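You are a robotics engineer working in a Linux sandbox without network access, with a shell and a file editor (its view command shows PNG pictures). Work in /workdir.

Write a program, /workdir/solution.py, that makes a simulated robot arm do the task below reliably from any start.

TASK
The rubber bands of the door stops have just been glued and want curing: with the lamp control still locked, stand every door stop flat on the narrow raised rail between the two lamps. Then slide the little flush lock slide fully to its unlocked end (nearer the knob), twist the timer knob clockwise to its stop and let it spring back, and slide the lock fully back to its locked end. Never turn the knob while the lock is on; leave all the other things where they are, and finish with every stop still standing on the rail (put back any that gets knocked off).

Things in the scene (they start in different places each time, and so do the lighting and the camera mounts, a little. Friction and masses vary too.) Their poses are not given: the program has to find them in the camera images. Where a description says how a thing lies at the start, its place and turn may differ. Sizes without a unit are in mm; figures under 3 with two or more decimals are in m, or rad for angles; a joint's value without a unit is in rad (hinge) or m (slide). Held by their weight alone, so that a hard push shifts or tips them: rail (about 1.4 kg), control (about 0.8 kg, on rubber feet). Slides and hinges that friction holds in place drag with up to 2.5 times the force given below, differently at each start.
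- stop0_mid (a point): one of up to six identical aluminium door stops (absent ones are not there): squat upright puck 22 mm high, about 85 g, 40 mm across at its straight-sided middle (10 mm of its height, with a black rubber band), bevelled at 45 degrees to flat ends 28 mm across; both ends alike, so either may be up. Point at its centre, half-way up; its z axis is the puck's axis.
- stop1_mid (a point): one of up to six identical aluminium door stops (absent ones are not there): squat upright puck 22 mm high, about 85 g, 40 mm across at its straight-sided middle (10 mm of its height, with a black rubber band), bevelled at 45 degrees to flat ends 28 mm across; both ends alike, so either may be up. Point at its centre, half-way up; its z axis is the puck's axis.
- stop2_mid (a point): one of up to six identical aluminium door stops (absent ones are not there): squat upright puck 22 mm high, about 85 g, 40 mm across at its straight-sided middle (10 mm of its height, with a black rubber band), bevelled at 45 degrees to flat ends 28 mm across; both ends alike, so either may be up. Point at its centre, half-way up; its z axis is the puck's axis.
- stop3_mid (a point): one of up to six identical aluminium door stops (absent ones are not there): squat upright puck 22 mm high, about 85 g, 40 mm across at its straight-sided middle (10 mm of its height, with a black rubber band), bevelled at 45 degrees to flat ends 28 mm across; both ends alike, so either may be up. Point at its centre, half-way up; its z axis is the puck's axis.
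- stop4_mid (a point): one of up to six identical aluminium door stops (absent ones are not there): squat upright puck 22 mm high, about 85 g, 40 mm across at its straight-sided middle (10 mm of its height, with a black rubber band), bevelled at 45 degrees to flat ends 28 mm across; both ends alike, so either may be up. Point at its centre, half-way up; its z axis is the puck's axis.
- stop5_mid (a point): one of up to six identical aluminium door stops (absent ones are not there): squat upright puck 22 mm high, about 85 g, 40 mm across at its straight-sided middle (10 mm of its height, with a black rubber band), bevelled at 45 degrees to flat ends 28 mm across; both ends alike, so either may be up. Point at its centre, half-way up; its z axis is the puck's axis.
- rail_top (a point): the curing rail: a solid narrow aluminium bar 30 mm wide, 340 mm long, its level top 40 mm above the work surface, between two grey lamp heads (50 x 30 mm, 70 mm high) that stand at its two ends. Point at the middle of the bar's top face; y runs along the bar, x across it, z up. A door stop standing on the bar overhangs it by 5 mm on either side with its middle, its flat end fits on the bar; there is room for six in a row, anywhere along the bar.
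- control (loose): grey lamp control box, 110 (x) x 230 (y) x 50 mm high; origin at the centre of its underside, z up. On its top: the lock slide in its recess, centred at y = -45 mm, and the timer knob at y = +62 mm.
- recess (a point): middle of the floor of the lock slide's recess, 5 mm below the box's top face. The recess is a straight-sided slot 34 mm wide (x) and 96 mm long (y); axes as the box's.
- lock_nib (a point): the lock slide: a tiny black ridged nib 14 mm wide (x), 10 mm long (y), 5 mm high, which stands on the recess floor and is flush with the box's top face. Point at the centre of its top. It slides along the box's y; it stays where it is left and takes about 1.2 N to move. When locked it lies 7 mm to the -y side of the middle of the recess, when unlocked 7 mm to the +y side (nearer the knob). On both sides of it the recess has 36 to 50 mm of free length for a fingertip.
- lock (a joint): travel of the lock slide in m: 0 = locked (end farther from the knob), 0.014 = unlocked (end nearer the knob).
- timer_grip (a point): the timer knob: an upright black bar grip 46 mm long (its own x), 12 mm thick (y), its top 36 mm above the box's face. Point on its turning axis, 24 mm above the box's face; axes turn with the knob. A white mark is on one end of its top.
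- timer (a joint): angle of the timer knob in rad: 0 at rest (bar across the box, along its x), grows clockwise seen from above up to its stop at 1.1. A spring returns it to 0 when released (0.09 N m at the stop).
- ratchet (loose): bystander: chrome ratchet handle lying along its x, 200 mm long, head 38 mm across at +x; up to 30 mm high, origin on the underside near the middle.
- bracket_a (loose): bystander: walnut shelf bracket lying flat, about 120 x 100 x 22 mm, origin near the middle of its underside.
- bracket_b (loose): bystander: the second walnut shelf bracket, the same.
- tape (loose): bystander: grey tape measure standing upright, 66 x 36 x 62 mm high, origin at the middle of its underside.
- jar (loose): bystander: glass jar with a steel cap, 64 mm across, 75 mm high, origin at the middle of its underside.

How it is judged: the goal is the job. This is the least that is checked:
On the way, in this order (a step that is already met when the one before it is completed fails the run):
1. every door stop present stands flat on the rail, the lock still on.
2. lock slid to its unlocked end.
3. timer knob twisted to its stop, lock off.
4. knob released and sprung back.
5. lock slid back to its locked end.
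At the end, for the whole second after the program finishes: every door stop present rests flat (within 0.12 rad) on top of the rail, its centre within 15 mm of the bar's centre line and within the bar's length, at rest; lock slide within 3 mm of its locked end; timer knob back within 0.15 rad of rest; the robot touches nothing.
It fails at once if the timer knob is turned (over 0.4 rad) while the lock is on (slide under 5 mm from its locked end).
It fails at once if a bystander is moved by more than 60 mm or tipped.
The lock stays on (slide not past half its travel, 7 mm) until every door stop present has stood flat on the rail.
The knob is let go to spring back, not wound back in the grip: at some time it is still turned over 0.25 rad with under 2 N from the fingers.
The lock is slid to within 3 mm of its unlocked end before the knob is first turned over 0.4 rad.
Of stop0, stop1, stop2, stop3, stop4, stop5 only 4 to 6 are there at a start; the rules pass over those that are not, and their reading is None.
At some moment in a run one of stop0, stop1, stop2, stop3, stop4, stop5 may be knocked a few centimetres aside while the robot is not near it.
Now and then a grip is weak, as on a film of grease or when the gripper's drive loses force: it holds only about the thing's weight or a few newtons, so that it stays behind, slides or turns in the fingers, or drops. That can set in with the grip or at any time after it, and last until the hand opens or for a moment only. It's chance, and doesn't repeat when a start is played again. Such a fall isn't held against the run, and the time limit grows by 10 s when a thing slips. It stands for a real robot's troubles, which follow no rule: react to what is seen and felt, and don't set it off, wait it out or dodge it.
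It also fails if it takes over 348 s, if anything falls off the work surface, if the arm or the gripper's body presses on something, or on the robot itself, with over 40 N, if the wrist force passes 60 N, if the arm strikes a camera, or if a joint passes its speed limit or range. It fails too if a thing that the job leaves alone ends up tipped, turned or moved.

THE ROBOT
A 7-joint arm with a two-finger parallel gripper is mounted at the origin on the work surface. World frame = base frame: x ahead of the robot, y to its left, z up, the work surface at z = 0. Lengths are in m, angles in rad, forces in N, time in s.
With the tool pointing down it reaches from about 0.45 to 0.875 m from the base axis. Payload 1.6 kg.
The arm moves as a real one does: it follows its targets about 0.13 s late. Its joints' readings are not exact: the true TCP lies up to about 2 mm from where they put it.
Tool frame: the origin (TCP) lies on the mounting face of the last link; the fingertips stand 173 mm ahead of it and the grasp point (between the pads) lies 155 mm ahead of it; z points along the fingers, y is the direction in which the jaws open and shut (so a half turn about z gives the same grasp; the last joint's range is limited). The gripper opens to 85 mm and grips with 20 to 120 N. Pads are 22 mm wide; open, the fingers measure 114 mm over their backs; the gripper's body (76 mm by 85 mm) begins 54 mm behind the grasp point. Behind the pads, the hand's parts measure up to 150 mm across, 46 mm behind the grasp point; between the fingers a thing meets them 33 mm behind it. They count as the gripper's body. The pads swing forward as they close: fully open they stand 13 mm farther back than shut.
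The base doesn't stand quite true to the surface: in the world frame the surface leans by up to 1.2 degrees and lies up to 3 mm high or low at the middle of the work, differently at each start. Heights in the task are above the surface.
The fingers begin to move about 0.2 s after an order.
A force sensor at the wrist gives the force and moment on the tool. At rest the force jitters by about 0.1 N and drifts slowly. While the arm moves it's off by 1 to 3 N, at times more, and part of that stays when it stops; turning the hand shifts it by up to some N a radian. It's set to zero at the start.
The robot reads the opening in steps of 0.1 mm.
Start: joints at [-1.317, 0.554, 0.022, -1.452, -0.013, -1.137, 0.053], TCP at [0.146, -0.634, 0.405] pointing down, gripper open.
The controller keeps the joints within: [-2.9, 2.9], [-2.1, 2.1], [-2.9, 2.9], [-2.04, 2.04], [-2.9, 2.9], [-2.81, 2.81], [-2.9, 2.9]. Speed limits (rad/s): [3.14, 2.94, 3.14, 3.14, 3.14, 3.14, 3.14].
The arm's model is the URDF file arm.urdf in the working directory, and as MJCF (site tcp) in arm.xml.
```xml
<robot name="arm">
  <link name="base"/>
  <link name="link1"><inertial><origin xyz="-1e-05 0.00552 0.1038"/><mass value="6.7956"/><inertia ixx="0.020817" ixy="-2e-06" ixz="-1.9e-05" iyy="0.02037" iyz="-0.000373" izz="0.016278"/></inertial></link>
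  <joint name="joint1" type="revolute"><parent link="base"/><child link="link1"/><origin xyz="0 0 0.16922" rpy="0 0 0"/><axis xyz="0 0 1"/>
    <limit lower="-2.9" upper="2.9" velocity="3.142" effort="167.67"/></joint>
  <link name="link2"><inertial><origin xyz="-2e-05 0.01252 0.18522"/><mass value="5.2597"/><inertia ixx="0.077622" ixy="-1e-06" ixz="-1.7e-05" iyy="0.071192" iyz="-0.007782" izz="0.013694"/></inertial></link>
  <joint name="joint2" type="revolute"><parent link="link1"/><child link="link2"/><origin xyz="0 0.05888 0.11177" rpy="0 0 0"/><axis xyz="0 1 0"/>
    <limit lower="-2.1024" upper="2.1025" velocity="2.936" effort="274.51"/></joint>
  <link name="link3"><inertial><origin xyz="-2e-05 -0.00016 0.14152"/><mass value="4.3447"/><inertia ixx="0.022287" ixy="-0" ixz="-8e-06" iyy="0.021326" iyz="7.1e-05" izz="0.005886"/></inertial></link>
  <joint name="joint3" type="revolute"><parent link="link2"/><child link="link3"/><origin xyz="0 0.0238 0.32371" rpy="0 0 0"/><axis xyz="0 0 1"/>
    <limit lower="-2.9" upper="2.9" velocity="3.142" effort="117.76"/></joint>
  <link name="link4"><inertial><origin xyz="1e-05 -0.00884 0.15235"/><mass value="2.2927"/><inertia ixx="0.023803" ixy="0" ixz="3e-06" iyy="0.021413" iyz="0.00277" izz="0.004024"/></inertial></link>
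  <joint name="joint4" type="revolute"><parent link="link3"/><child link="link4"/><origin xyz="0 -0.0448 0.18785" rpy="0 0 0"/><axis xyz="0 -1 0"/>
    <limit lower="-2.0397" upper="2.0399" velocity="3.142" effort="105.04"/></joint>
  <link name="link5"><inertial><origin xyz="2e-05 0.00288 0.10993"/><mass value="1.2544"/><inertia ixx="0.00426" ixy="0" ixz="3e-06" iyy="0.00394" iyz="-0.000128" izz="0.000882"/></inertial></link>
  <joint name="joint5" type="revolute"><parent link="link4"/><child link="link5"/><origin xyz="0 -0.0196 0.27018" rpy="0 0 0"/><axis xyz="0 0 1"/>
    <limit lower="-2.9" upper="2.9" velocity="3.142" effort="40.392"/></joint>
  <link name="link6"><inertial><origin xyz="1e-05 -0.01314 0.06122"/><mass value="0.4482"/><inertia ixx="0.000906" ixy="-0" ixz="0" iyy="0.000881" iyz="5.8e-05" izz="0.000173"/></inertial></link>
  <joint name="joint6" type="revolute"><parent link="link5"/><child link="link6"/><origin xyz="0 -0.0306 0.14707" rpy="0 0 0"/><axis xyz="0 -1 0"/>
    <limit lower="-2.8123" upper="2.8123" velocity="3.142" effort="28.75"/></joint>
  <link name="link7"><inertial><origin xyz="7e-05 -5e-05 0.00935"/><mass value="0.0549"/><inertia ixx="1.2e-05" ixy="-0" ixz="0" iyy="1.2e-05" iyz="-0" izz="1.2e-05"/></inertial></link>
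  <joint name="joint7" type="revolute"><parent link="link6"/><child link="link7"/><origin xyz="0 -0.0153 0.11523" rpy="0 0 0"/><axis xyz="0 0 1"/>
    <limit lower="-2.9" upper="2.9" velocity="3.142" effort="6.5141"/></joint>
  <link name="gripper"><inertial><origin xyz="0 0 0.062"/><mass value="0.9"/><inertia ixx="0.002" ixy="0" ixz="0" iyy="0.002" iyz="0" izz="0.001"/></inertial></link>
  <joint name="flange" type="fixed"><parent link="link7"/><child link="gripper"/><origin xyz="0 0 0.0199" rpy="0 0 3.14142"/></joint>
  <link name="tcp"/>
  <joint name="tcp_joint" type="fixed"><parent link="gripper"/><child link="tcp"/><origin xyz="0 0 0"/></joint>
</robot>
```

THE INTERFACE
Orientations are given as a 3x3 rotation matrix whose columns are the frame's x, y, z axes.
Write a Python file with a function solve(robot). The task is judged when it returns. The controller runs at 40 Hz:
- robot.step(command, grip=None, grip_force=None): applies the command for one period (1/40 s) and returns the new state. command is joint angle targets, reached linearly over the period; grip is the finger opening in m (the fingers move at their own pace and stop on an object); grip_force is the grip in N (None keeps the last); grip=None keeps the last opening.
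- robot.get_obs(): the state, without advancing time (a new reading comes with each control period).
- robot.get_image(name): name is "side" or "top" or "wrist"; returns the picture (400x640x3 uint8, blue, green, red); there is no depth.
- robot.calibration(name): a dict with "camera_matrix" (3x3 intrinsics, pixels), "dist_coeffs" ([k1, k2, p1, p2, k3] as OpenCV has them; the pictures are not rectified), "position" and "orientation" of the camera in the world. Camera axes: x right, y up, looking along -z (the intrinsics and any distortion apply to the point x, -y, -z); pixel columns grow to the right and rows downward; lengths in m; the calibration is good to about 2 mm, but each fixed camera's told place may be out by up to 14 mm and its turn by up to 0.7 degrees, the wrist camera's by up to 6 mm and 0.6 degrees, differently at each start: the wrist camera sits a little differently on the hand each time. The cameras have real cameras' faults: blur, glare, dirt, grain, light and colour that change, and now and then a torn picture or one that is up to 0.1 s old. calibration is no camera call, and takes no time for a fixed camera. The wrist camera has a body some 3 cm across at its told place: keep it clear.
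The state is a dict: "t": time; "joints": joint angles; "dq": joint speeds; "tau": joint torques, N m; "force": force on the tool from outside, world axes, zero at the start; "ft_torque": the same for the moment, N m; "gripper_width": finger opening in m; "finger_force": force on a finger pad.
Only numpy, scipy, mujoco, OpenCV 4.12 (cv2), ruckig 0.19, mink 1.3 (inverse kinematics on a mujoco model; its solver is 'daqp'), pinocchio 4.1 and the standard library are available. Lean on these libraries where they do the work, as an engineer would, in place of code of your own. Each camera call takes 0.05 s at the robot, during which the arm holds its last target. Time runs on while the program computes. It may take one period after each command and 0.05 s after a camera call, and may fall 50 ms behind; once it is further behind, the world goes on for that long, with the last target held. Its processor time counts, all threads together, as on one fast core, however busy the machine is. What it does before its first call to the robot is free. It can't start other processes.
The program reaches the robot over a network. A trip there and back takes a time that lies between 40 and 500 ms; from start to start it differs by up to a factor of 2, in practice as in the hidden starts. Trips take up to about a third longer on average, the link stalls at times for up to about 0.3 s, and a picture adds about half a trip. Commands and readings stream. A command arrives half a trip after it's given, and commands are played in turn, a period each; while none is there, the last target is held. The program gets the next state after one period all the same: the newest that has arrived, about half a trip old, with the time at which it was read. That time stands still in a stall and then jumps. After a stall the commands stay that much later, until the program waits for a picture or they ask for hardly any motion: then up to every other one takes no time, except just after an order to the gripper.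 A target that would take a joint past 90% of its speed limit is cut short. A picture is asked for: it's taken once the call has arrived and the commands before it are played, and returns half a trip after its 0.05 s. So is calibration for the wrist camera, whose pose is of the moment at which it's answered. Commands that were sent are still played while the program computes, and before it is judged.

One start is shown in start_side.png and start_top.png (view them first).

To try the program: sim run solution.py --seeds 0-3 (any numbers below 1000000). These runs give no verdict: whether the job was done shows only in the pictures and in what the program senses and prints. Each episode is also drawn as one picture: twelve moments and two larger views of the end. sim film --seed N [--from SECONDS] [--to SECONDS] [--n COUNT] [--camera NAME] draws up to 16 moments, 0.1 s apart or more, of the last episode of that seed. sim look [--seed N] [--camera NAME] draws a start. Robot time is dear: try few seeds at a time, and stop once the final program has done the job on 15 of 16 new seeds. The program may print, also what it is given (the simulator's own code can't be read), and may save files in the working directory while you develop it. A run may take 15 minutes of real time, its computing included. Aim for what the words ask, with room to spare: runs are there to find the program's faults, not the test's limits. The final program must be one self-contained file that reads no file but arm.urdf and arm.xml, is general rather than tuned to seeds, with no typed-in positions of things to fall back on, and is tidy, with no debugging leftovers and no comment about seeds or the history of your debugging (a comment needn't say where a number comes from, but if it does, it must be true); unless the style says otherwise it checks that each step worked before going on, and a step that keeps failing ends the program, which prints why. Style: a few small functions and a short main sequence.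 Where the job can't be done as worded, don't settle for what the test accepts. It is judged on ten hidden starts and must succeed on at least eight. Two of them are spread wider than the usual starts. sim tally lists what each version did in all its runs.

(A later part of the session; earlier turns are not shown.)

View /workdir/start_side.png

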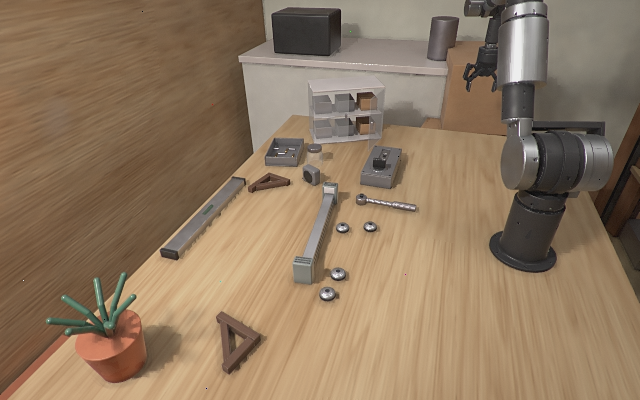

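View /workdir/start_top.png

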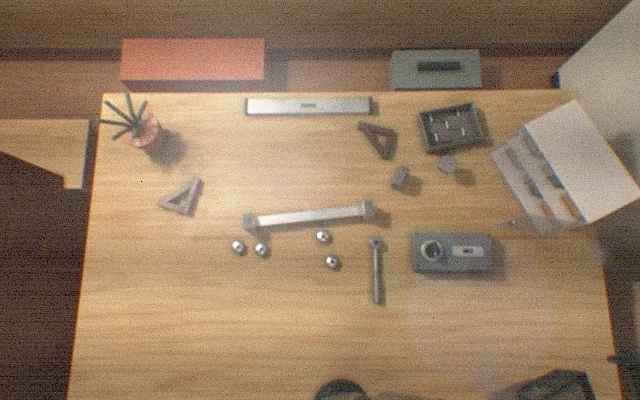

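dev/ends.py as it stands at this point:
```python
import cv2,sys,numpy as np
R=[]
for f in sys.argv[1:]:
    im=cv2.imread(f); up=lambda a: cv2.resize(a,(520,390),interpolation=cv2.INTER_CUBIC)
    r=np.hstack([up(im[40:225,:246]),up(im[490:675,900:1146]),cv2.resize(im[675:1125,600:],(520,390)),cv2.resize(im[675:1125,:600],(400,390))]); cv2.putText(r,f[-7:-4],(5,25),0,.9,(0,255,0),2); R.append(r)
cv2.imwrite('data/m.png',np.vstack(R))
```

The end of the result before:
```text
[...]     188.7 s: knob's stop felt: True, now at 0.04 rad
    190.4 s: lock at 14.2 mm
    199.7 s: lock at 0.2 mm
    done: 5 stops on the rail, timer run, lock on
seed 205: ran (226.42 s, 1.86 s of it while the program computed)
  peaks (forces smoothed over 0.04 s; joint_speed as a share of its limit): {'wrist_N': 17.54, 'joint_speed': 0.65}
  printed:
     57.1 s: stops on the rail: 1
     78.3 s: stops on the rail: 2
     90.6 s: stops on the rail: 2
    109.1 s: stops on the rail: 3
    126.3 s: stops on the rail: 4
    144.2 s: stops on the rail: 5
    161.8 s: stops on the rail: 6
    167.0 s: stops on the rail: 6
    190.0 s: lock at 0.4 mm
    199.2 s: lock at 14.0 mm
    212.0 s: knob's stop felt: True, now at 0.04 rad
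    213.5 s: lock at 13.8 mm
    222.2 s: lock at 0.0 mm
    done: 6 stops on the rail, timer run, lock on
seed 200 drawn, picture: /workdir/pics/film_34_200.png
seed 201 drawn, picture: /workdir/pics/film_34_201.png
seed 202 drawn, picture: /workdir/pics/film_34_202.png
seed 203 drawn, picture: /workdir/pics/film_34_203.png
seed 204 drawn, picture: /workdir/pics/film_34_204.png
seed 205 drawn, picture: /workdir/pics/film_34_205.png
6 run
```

```bash
cd /workdir; python dev/ends.py pics/film_34_20[0-5].png
```

View /workdir/data/m.png

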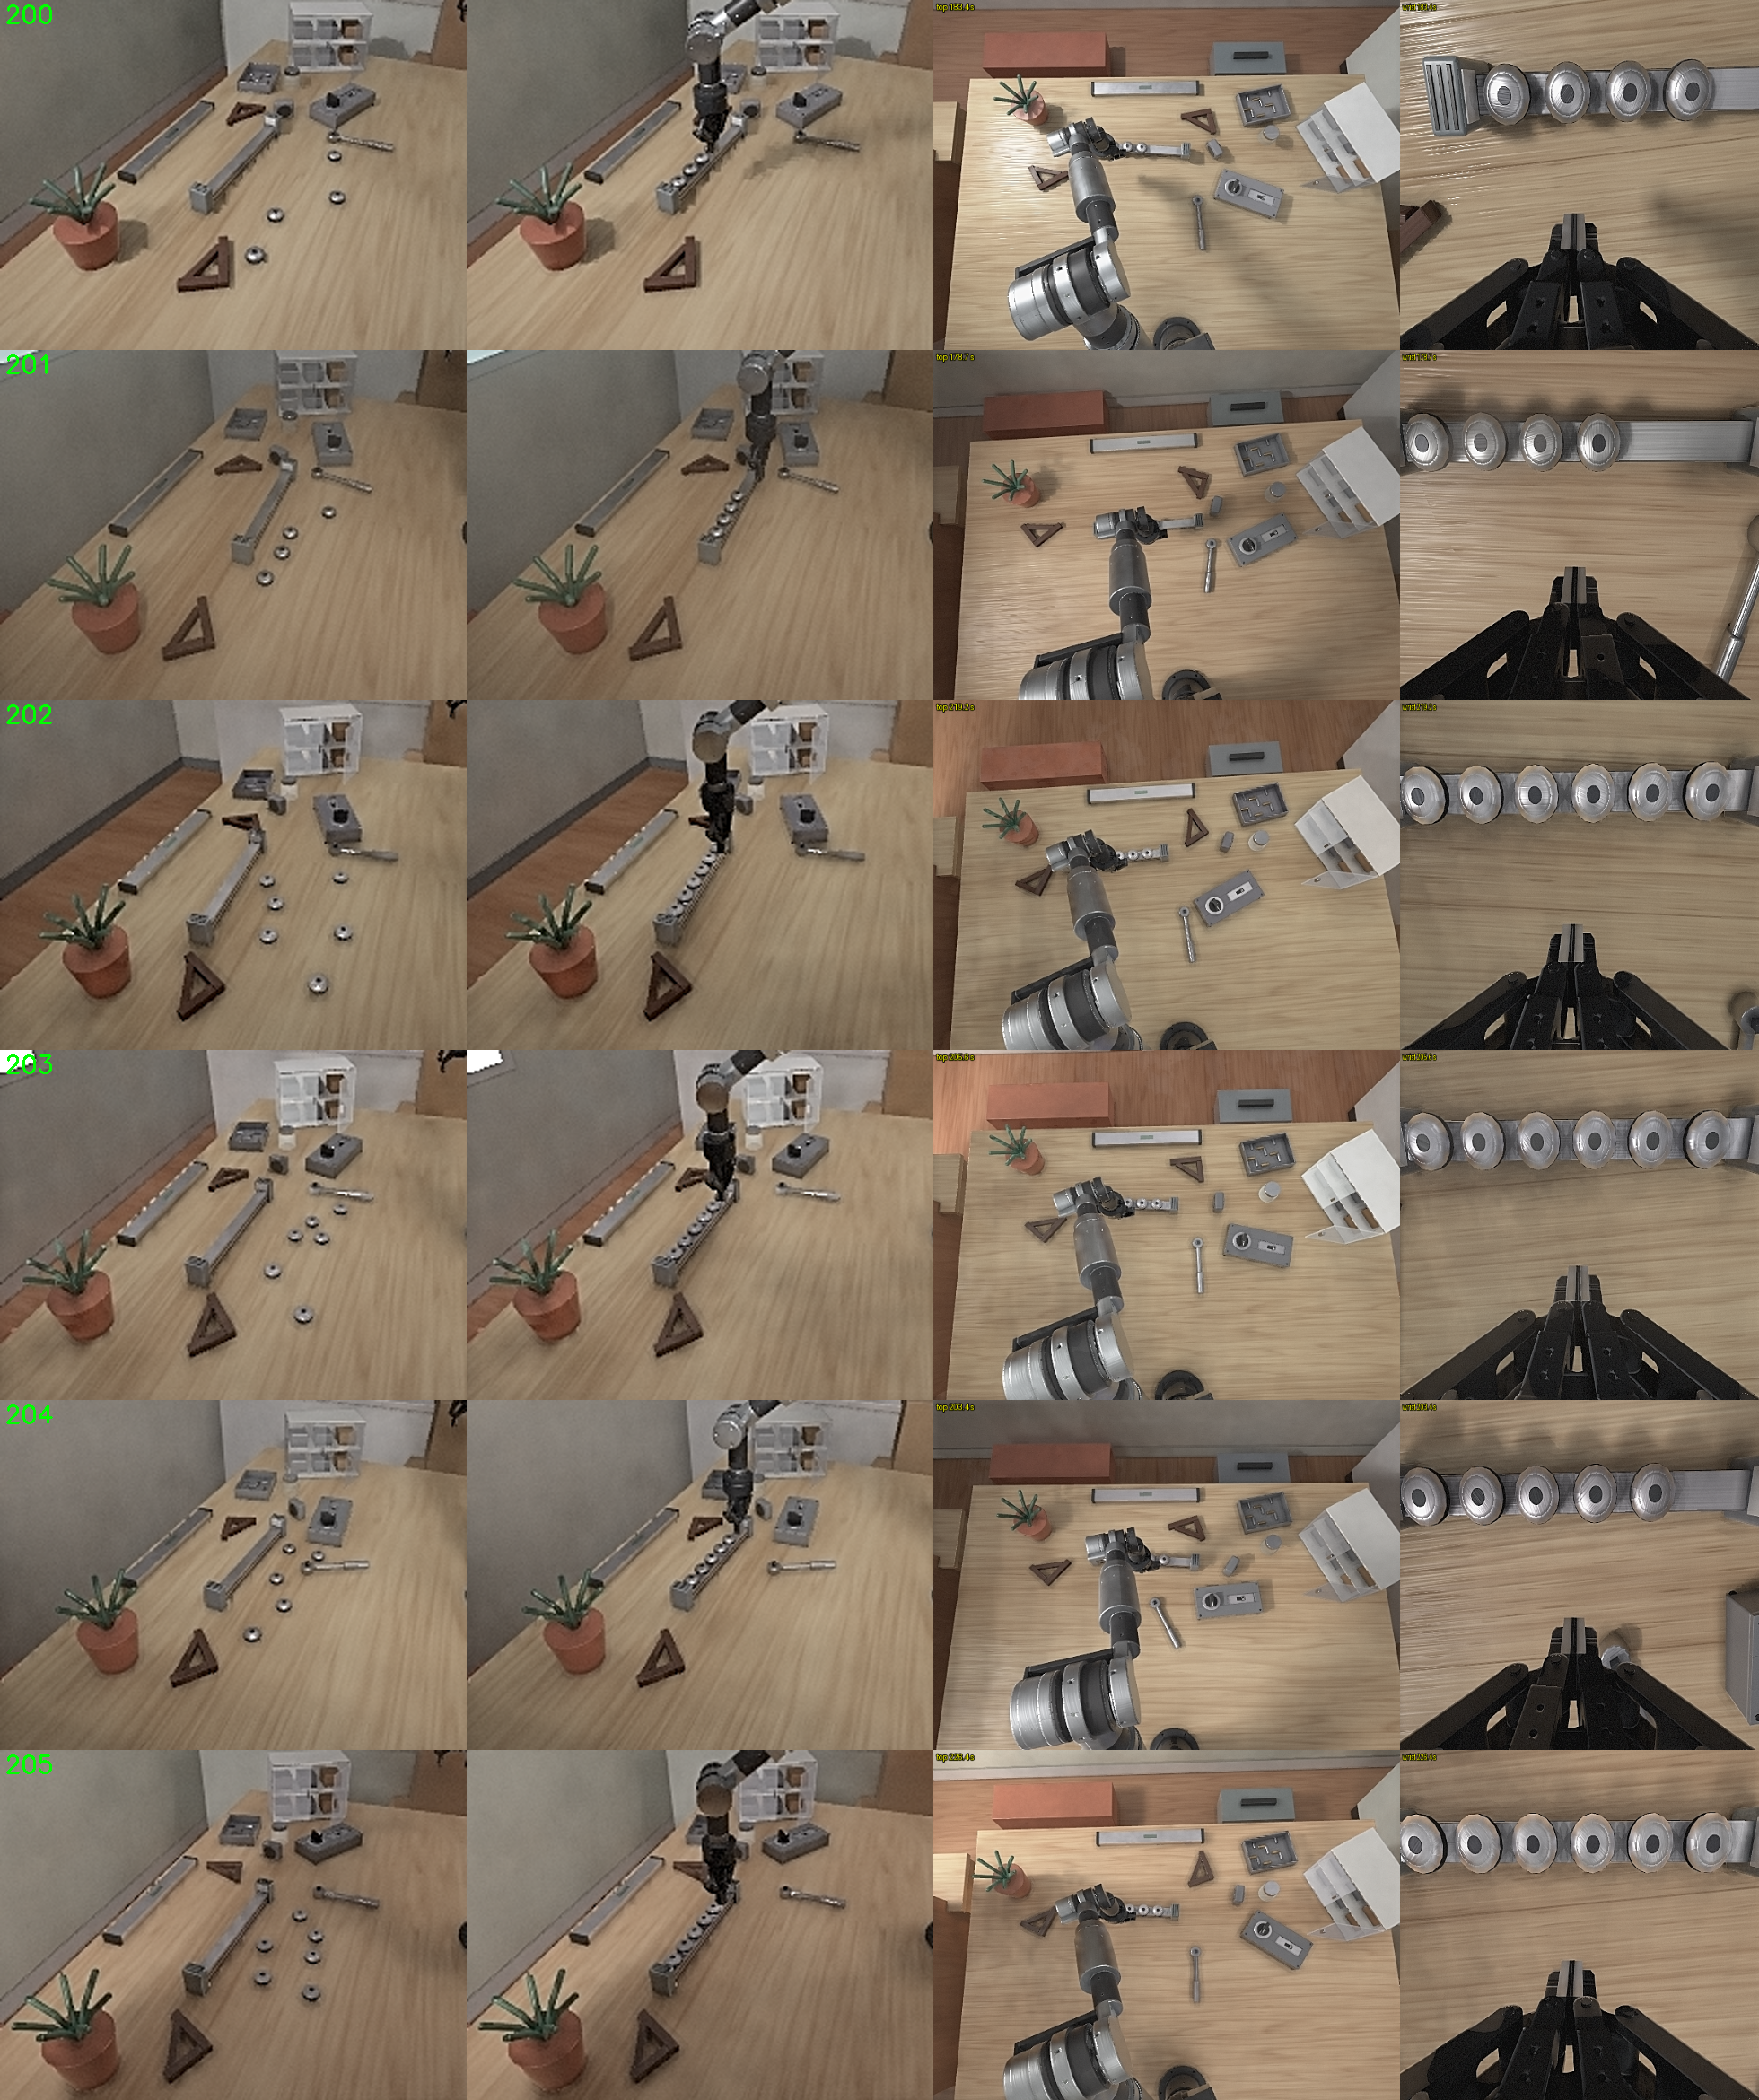

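```bash
cd /workdir; sim run solution.py --seeds 206-210 | tee data/o.txt; python dev/ends.py $(grep -o 'pics/film.*png' data/o.txt)
```

View /workdir/data/m.png

```text
seed 206: ran (220.54 s, 1.91 s of it while the program computed)
  peaks (forces smoothed over 0.04 s; joint_speed as a share of its limit): {'wrist_N': 18.04, 'joint_speed': 0.68}
  printed:
     59.5 s: stops on the rail: 1
     85.2 s: stops on the rail: 1
    103.6 s: stops on the rail: 2
    122.0 s: stops on the rail: 3
    139.5 s: stops on the rail: 4
    143.2 s: stops on the rail: 4
    160.6 s: stops on the rail: 5
    183.5 s: lock at 0.4 mm
    192.6 s: lock at 13.8 mm
    206.3 s: knob's stop felt: True, now at 0.02 rad
    207.9 s: lock at 13.8 mm
    216.6 s: lock at -0.2 mm
    done: 5 stops on the rail, timer run, lock on
seed 207: ran (177.83 s, 1.78 s of it while the program computed)
  peaks (forces smoothed over 0.04 s; joint_speed as a share of its limit): {'wrist_N': 18.59, 'joint_speed': 0.6}
  printed:
     59.0 s: stops on the rail: 1
     77.5 s: stops on the rail: 2
     98.8 s: stops on the rail: 3
    116.5 s: stops on the rail: 4
    140.1 s: lock at 1.2 mm
    149.8 s: lock at 13.8 mm
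    162.7 s: knob's stop felt: True, now at -0.02 rad
    164.4 s: lock at 13.8 mm
    173.7 s: lock at 0.0 mm
    done: 4 stops on the rail, timer run, lock on
seed 208: ran (186.82 s, 2.12 s of it while the program computed)
  peaks (forces smoothed over 0.04 s; joint_speed as a share of its limit): {'wrist_N': 14.33, 'joint_speed': 0.69}
  printed:
     55.8 s: stops on the rail: 1
     77.1 s: stops on the rail: 2
     93.9 s: stops on the rail: 3
    110.7 s: stops on the rail: 4
    128.4 s: stops on the rail: 5
    150.1 s: lock at 0.6 mm
    159.4 s: lock at 14.0 mm
    172.5 s: knob's stop felt: True, now at 0.00 rad
    174.0 s: lock at 14.0 mm
    183.0 s: lock at 0.2 mm
    done: 5 stops on the rail, timer run, lock on
seed 209: ran (175.33 s, 1.88 s of it while the program computed)
  peaks (forces smoothed over 0.04 s; joint_speed as a share of its limit): {'wrist_N': 14.41, 'joint_speed': 0.65}
  printed:
     59.6 s: stops on the rail: 1
     77.7 s: stops on the rail: 2
     95.8 s: stops on the rail: 3
    114.6 s: stops on the rail: 4
    138.4 s: lock at 0.4 mm
    147.7 s: lock at 13.8 mm
    160.9 s: knob's stop felt: True, now at 0.02 rad
    162.5 s: lock at 13.8 mm
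    171.3 s: lock at -0.2 mm
    done: 4 stops on the rail, timer run, lock on
seed 210: ran (184.3 s, 2.25 s of it while the program computed)
  peaks (forces smoothed over 0.04 s; joint_speed as a share of its limit): {'wrist_N': 22.21, 'joint_speed': 0.69}
  printed:
     60.6 s: stops on the rail: 1
     83.7 s: stops on the rail: 2
    102.5 s: stops on the rail: 3
    122.7 s: stops on the rail: 4
    146.1 s: lock at 1.2 mm
    155.9 s: lock at 14.0 mm
    169.1 s: knob's stop felt: True, now at -0.02 rad
    170.8 s: lock at 14.0 mm
    180.6 s: lock at 0.0 mm
    done: 4 stops on the rail, timer run, lock on
seed 206 drawn, picture: /workdir/pics/film_39_206.png
seed 207 drawn, picture: /workdir/pics/film_39_207.png
seed 208 drawn, picture: /workdir/pics/film_39_208.png
seed 209 drawn, picture: /workdir/pics/film_39_209.png
seed 210 drawn, picture: /workdir/pics/film_39_210.png
5 run
```

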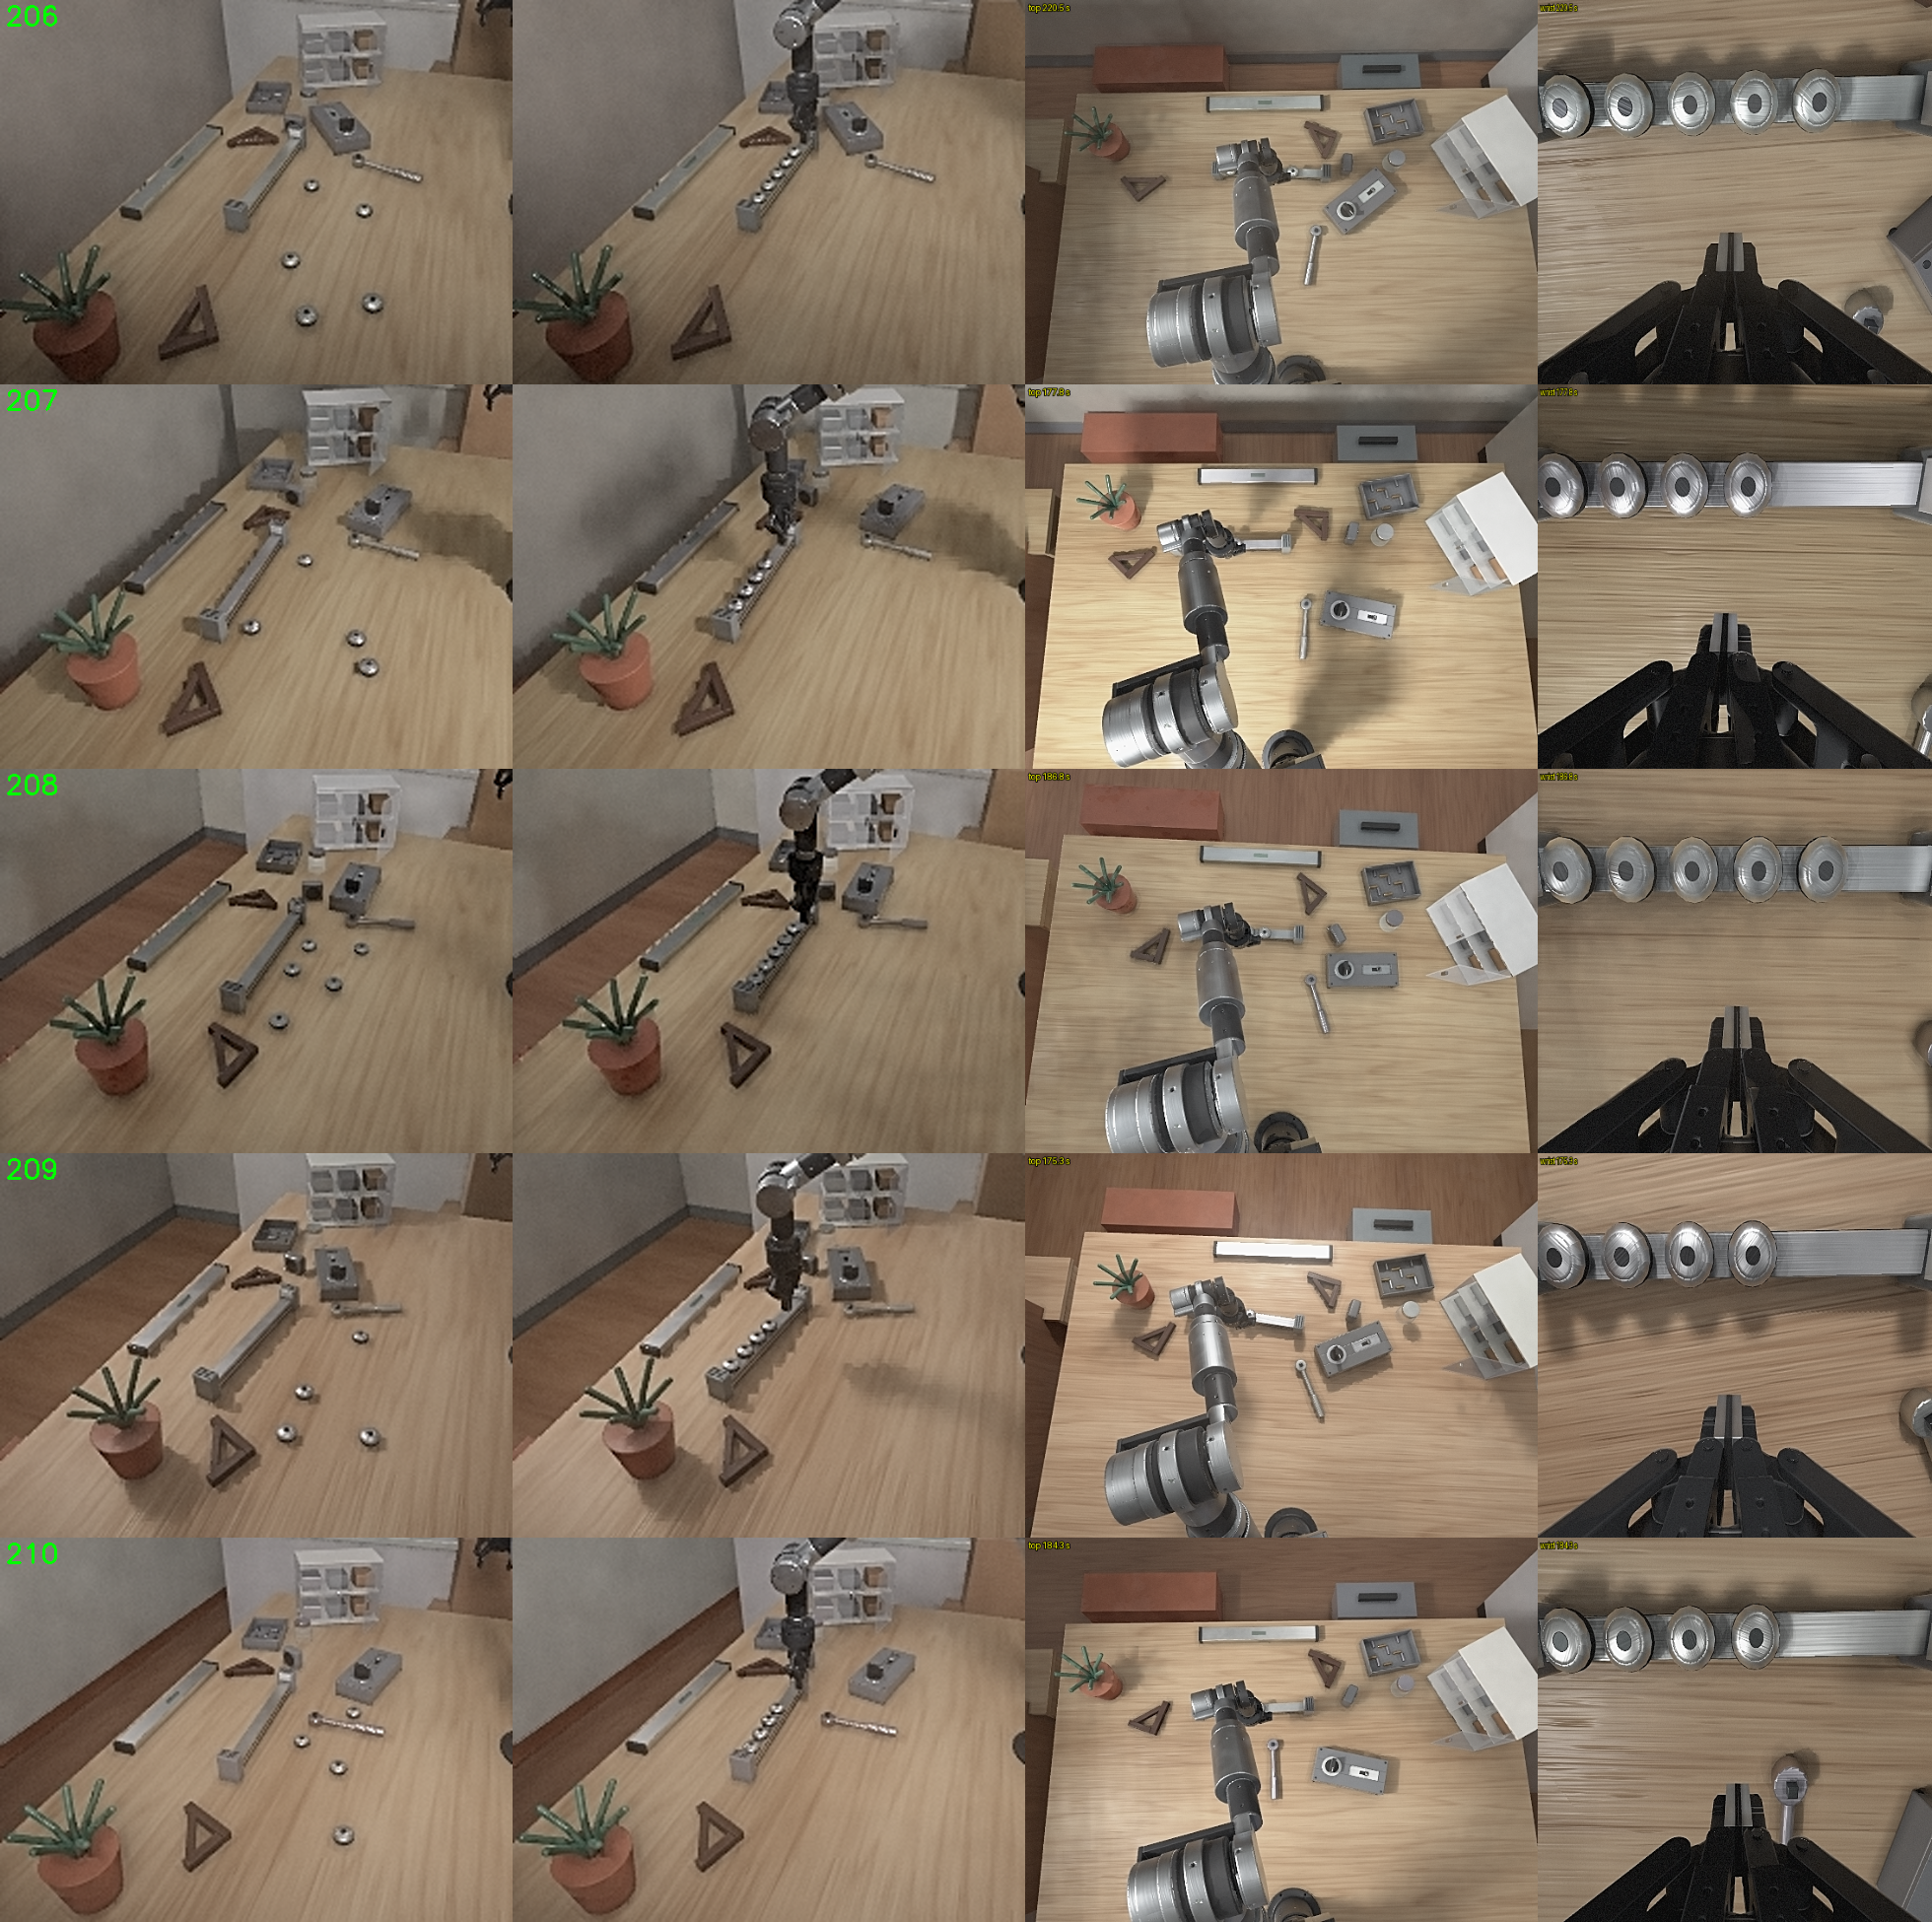

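```bash
cd /workdir; sim run solution.py --seeds 211-215 | tee data/o.txt; python dev/ends.py $(grep -o 'pics/film.*png' data/o.txt); md5sum solution.py; sim tally
```

View /workdir/data/m.png

```text
seed 211: ran (195.91 s, 1.93 s of it while the program computed)
  peaks (forces smoothed over 0.04 s; joint_speed as a share of its limit): {'wrist_N': 21.43, 'joint_speed': 0.58}
  printed:
     59.5 s: stops on the rail: 1
     78.0 s: stops on the rail: 2
     96.2 s: stops on the rail: 3
    117.6 s: stops on the rail: 4
    135.3 s: stops on the rail: 5
    158.3 s: lock at 0.8 mm
    167.8 s: lock at 14.0 mm
    181.1 s: knob's stop felt: True, now at 0.06 rad
    182.7 s: lock at 13.8 mm
    191.7 s: lock at 0.0 mm
    done: 5 stops on the rail, timer run, lock on
seed 212: ran (207.63 s, 2.15 s of it while the program computed)
  peaks (forces smoothed over 0.04 s; joint_speed as a share of its limit): {'wrist_N': 16.15, 'joint_speed': 0.65}
  printed:
     58.8 s: stops on the rail: 1
     76.4 s: stops on the rail: 2
     94.3 s: stops on the rail: 3
    111.8 s: stops on the rail: 4
    129.5 s: stops on the rail: 5
    147.0 s: stops on the rail: 6
    170.2 s: lock at 0.0 mm
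    179.6 s: lock at 14.0 mm
    192.8 s: knob's stop felt: True, now at 0.06 rad
    194.7 s: lock at 14.0 mm
    203.5 s: lock at 0.0 mm
    done: 6 stops on the rail, timer run, lock on
seed 213: ran (180.83 s, 1.99 s of it while the program computed)
  peaks (forces smoothed over 0.04 s; joint_speed as a share of its limit): {'wrist_N': 18.23, 'joint_speed': 0.65}
  printed:
     58.5 s: stops on the rail: 1
     76.7 s: stops on the rail: 2
     94.4 s: stops on the rail: 3
    112.9 s: stops on the rail: 4
    119.3 s: stops on the rail: 4
    142.7 s: lock at 0.8 mm
    152.4 s: lock at 14.0 mm
    165.8 s: knob's stop felt: True, now at 0.04 rad
    167.4 s: lock at 14.0 mm
    176.8 s: lock at 0.2 mm
    done: 4 stops on the rail, timer run, lock on
seed 214: ran (184.57 s, 1.98 s of it while the program computed)
  peaks (forces smoothed over 0.04 s; joint_speed as a share of its limit): {'wrist_N': 19.03, 'joint_speed': 0.69}
  printed:
     54.5 s: stops on the rail: 1
     71.3 s: stops on the rail: 2
     88.1 s: stops on the rail: 3
     92.9 s: stops on the rail: 3
    110.0 s: stops on the rail: 4
    127.5 s: stops on the rail: 5
    148.9 s: lock at 1.2 mm
    158.2 s: lock at 14.0 mm
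    170.6 s: knob's stop felt: True, now at 0.00 rad
    172.0 s: lock at 14.0 mm
    180.9 s: lock at 0.0 mm
    done: 5 stops on the rail, timer run, lock on
seed 215: ran (208.96 s, 1.98 s of it while the program computed)
  peaks (forces smoothed over 0.04 s; joint_speed as a share of its limit): {'wrist_N': 16.1, 'joint_speed': 0.7}
  printed:
     54.6 s: stops on the rail: 1
     72.2 s: stops on the rail: 2
     80.5 s: stops on the rail: 2
    101.5 s: stops on the rail: 3
    118.2 s: stops on the rail: 4
    135.3 s: stops on the rail: 5
    152.0 s: stops on the rail: 6
    173.3 s: lock at 0.6 mm
    182.5 s: lock at 14.0 mm
    194.9 s: knob's stop felt: True, now at 0.04 rad
    196.4 s: lock at 14.0 mm
    205.0 s: lock at 0.0 mm
    done: 6 stops on the rail, timer run, lock on
seed 211 drawn, picture: /workdir/pics/film_44_211.png
seed 212 drawn, picture: /workdir/pics/film_44_212.png
seed 213 drawn, picture: /workdir/pics/film_44_213.png
seed 214 drawn, picture: /workdir/pics/film_44_214.png
seed 215 drawn, picture: /workdir/pics/film_44_215.png
5 run
c60c4358881d0669f394ea2225fd6cee  solution.py
version 1, dev/p0.py: 1 runs, on seeds 0; peak wrist force 0 N, highest fall 0 mm, largest shift of a thing to be left alone 0 mm
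version 2, dev/p1.py: 3 runs, on seeds 9-11; peak wrist force 4 N, highest fall 0 mm, largest shift of a thing to be left alone 0 mm
version 3, dev/run.py: 1 runs, on seeds 0; peak wrist force 21 N, highest fall 0 mm, largest shift of a thing to be left alone 0 mm
version 4, dev/run.py: 3 runs, on seeds 0-2; peak wrist force 24 N, highest fall 9 mm, largest shift of a thing to be left alone 0 mm
version 5, dev/run.py: 4 runs, on seeds 3-6; peak wrist force 31 N, highest fall 6 mm, largest shift of a thing to be left alone 3 mm
version 6, dev/stage.py: 1 runs, on seeds 6; peak wrist force 22 N, highest fall 0 mm, largest shift of a thing to be left alone 0 mm
version 7, dev/stage.py: 1 runs, on seeds 11; peak wrist force 17 N, highest fall 0 mm, largest shift of a thing to be left alone 0 mm
version 8, solution.py: 10 runs, on seeds 100-109; peak wrist force 26 N, highest fall 16 mm, largest shift of a thing to be left alone 0 mm
version 9, dev/run.py: 1 runs, on seeds 108; peak wrist force 23 N, highest fall 0 mm, largest shift of a thing to be left alone 0 mm
version 10, dev/maponly.py: 1 runs, on seeds 109; peak wrist force 9 N, highest fall 0 mm, largest shift of a thing to be left alone 0 mm
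version 11, dev/ctl.py: 2 runs, on seeds 104,108; peak wrist force 17 N, highest fall 0 mm, largest shift of a thing to be left alone 0 mm
version 12, solution.py as it stands: 16 runs, on seeds 200-215; peak wrist force 28 N, highest fall 12 mm, largest shift of a thing to be left alone 0 mm
```

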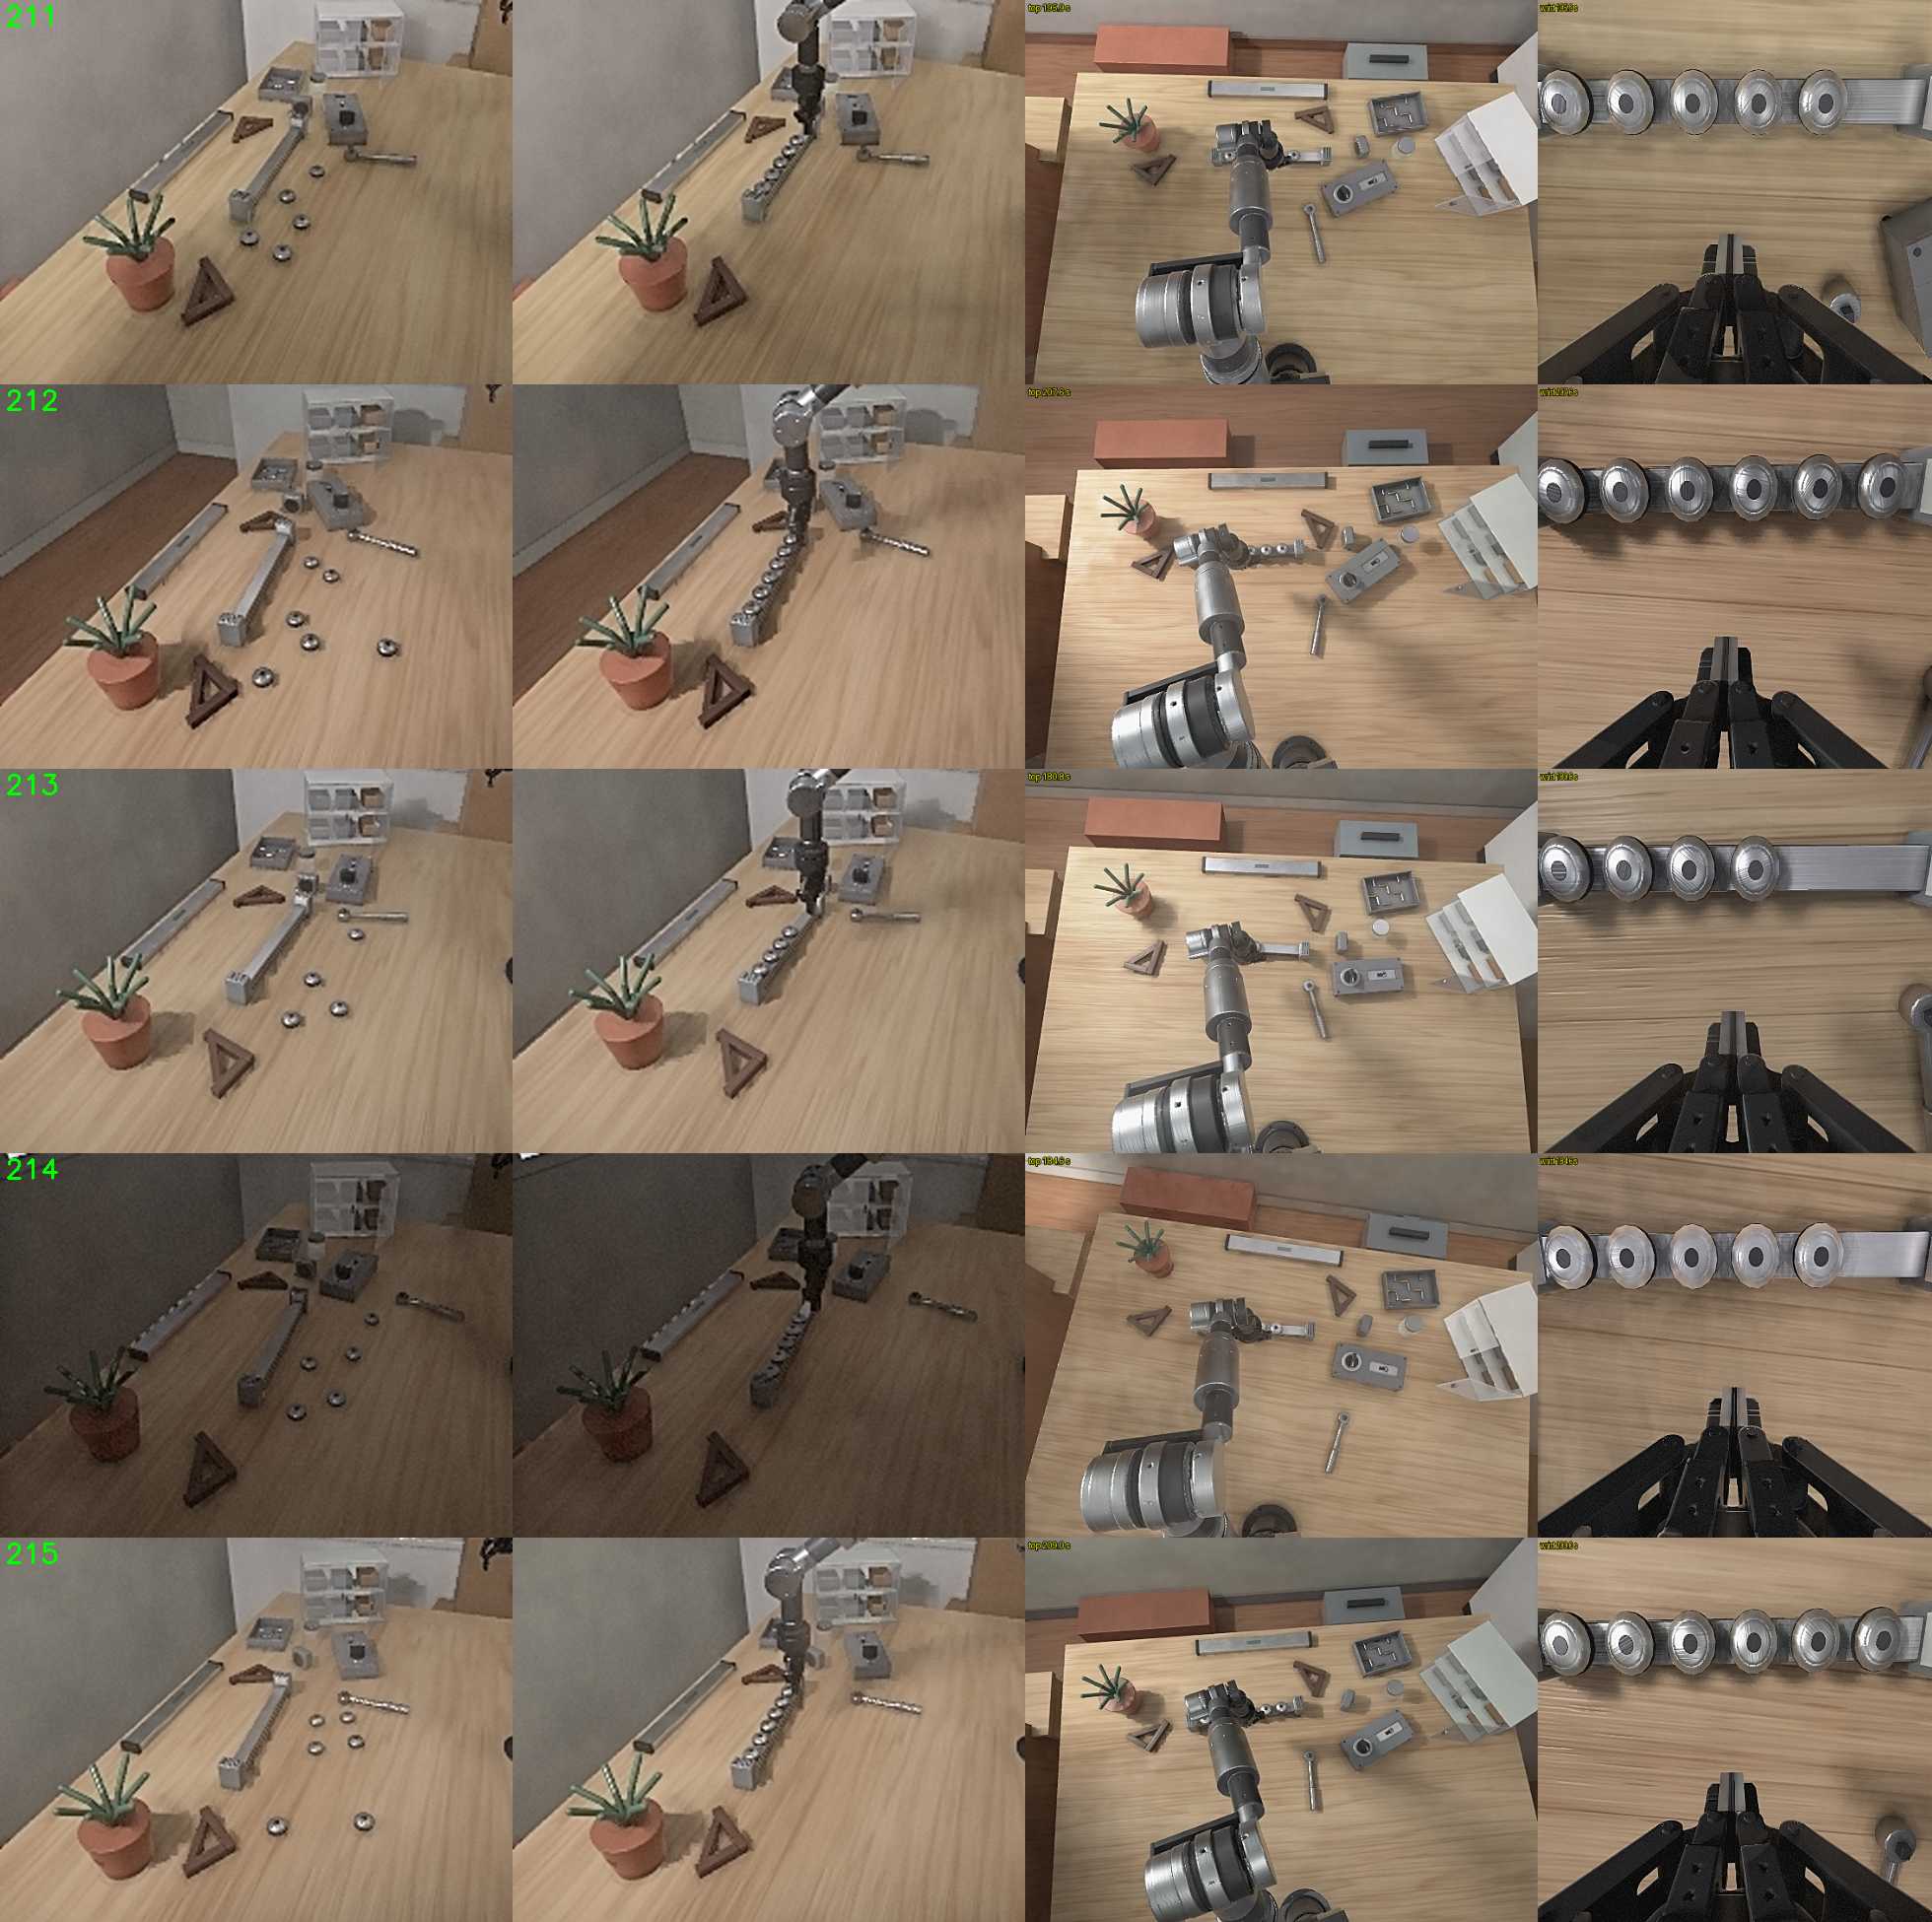

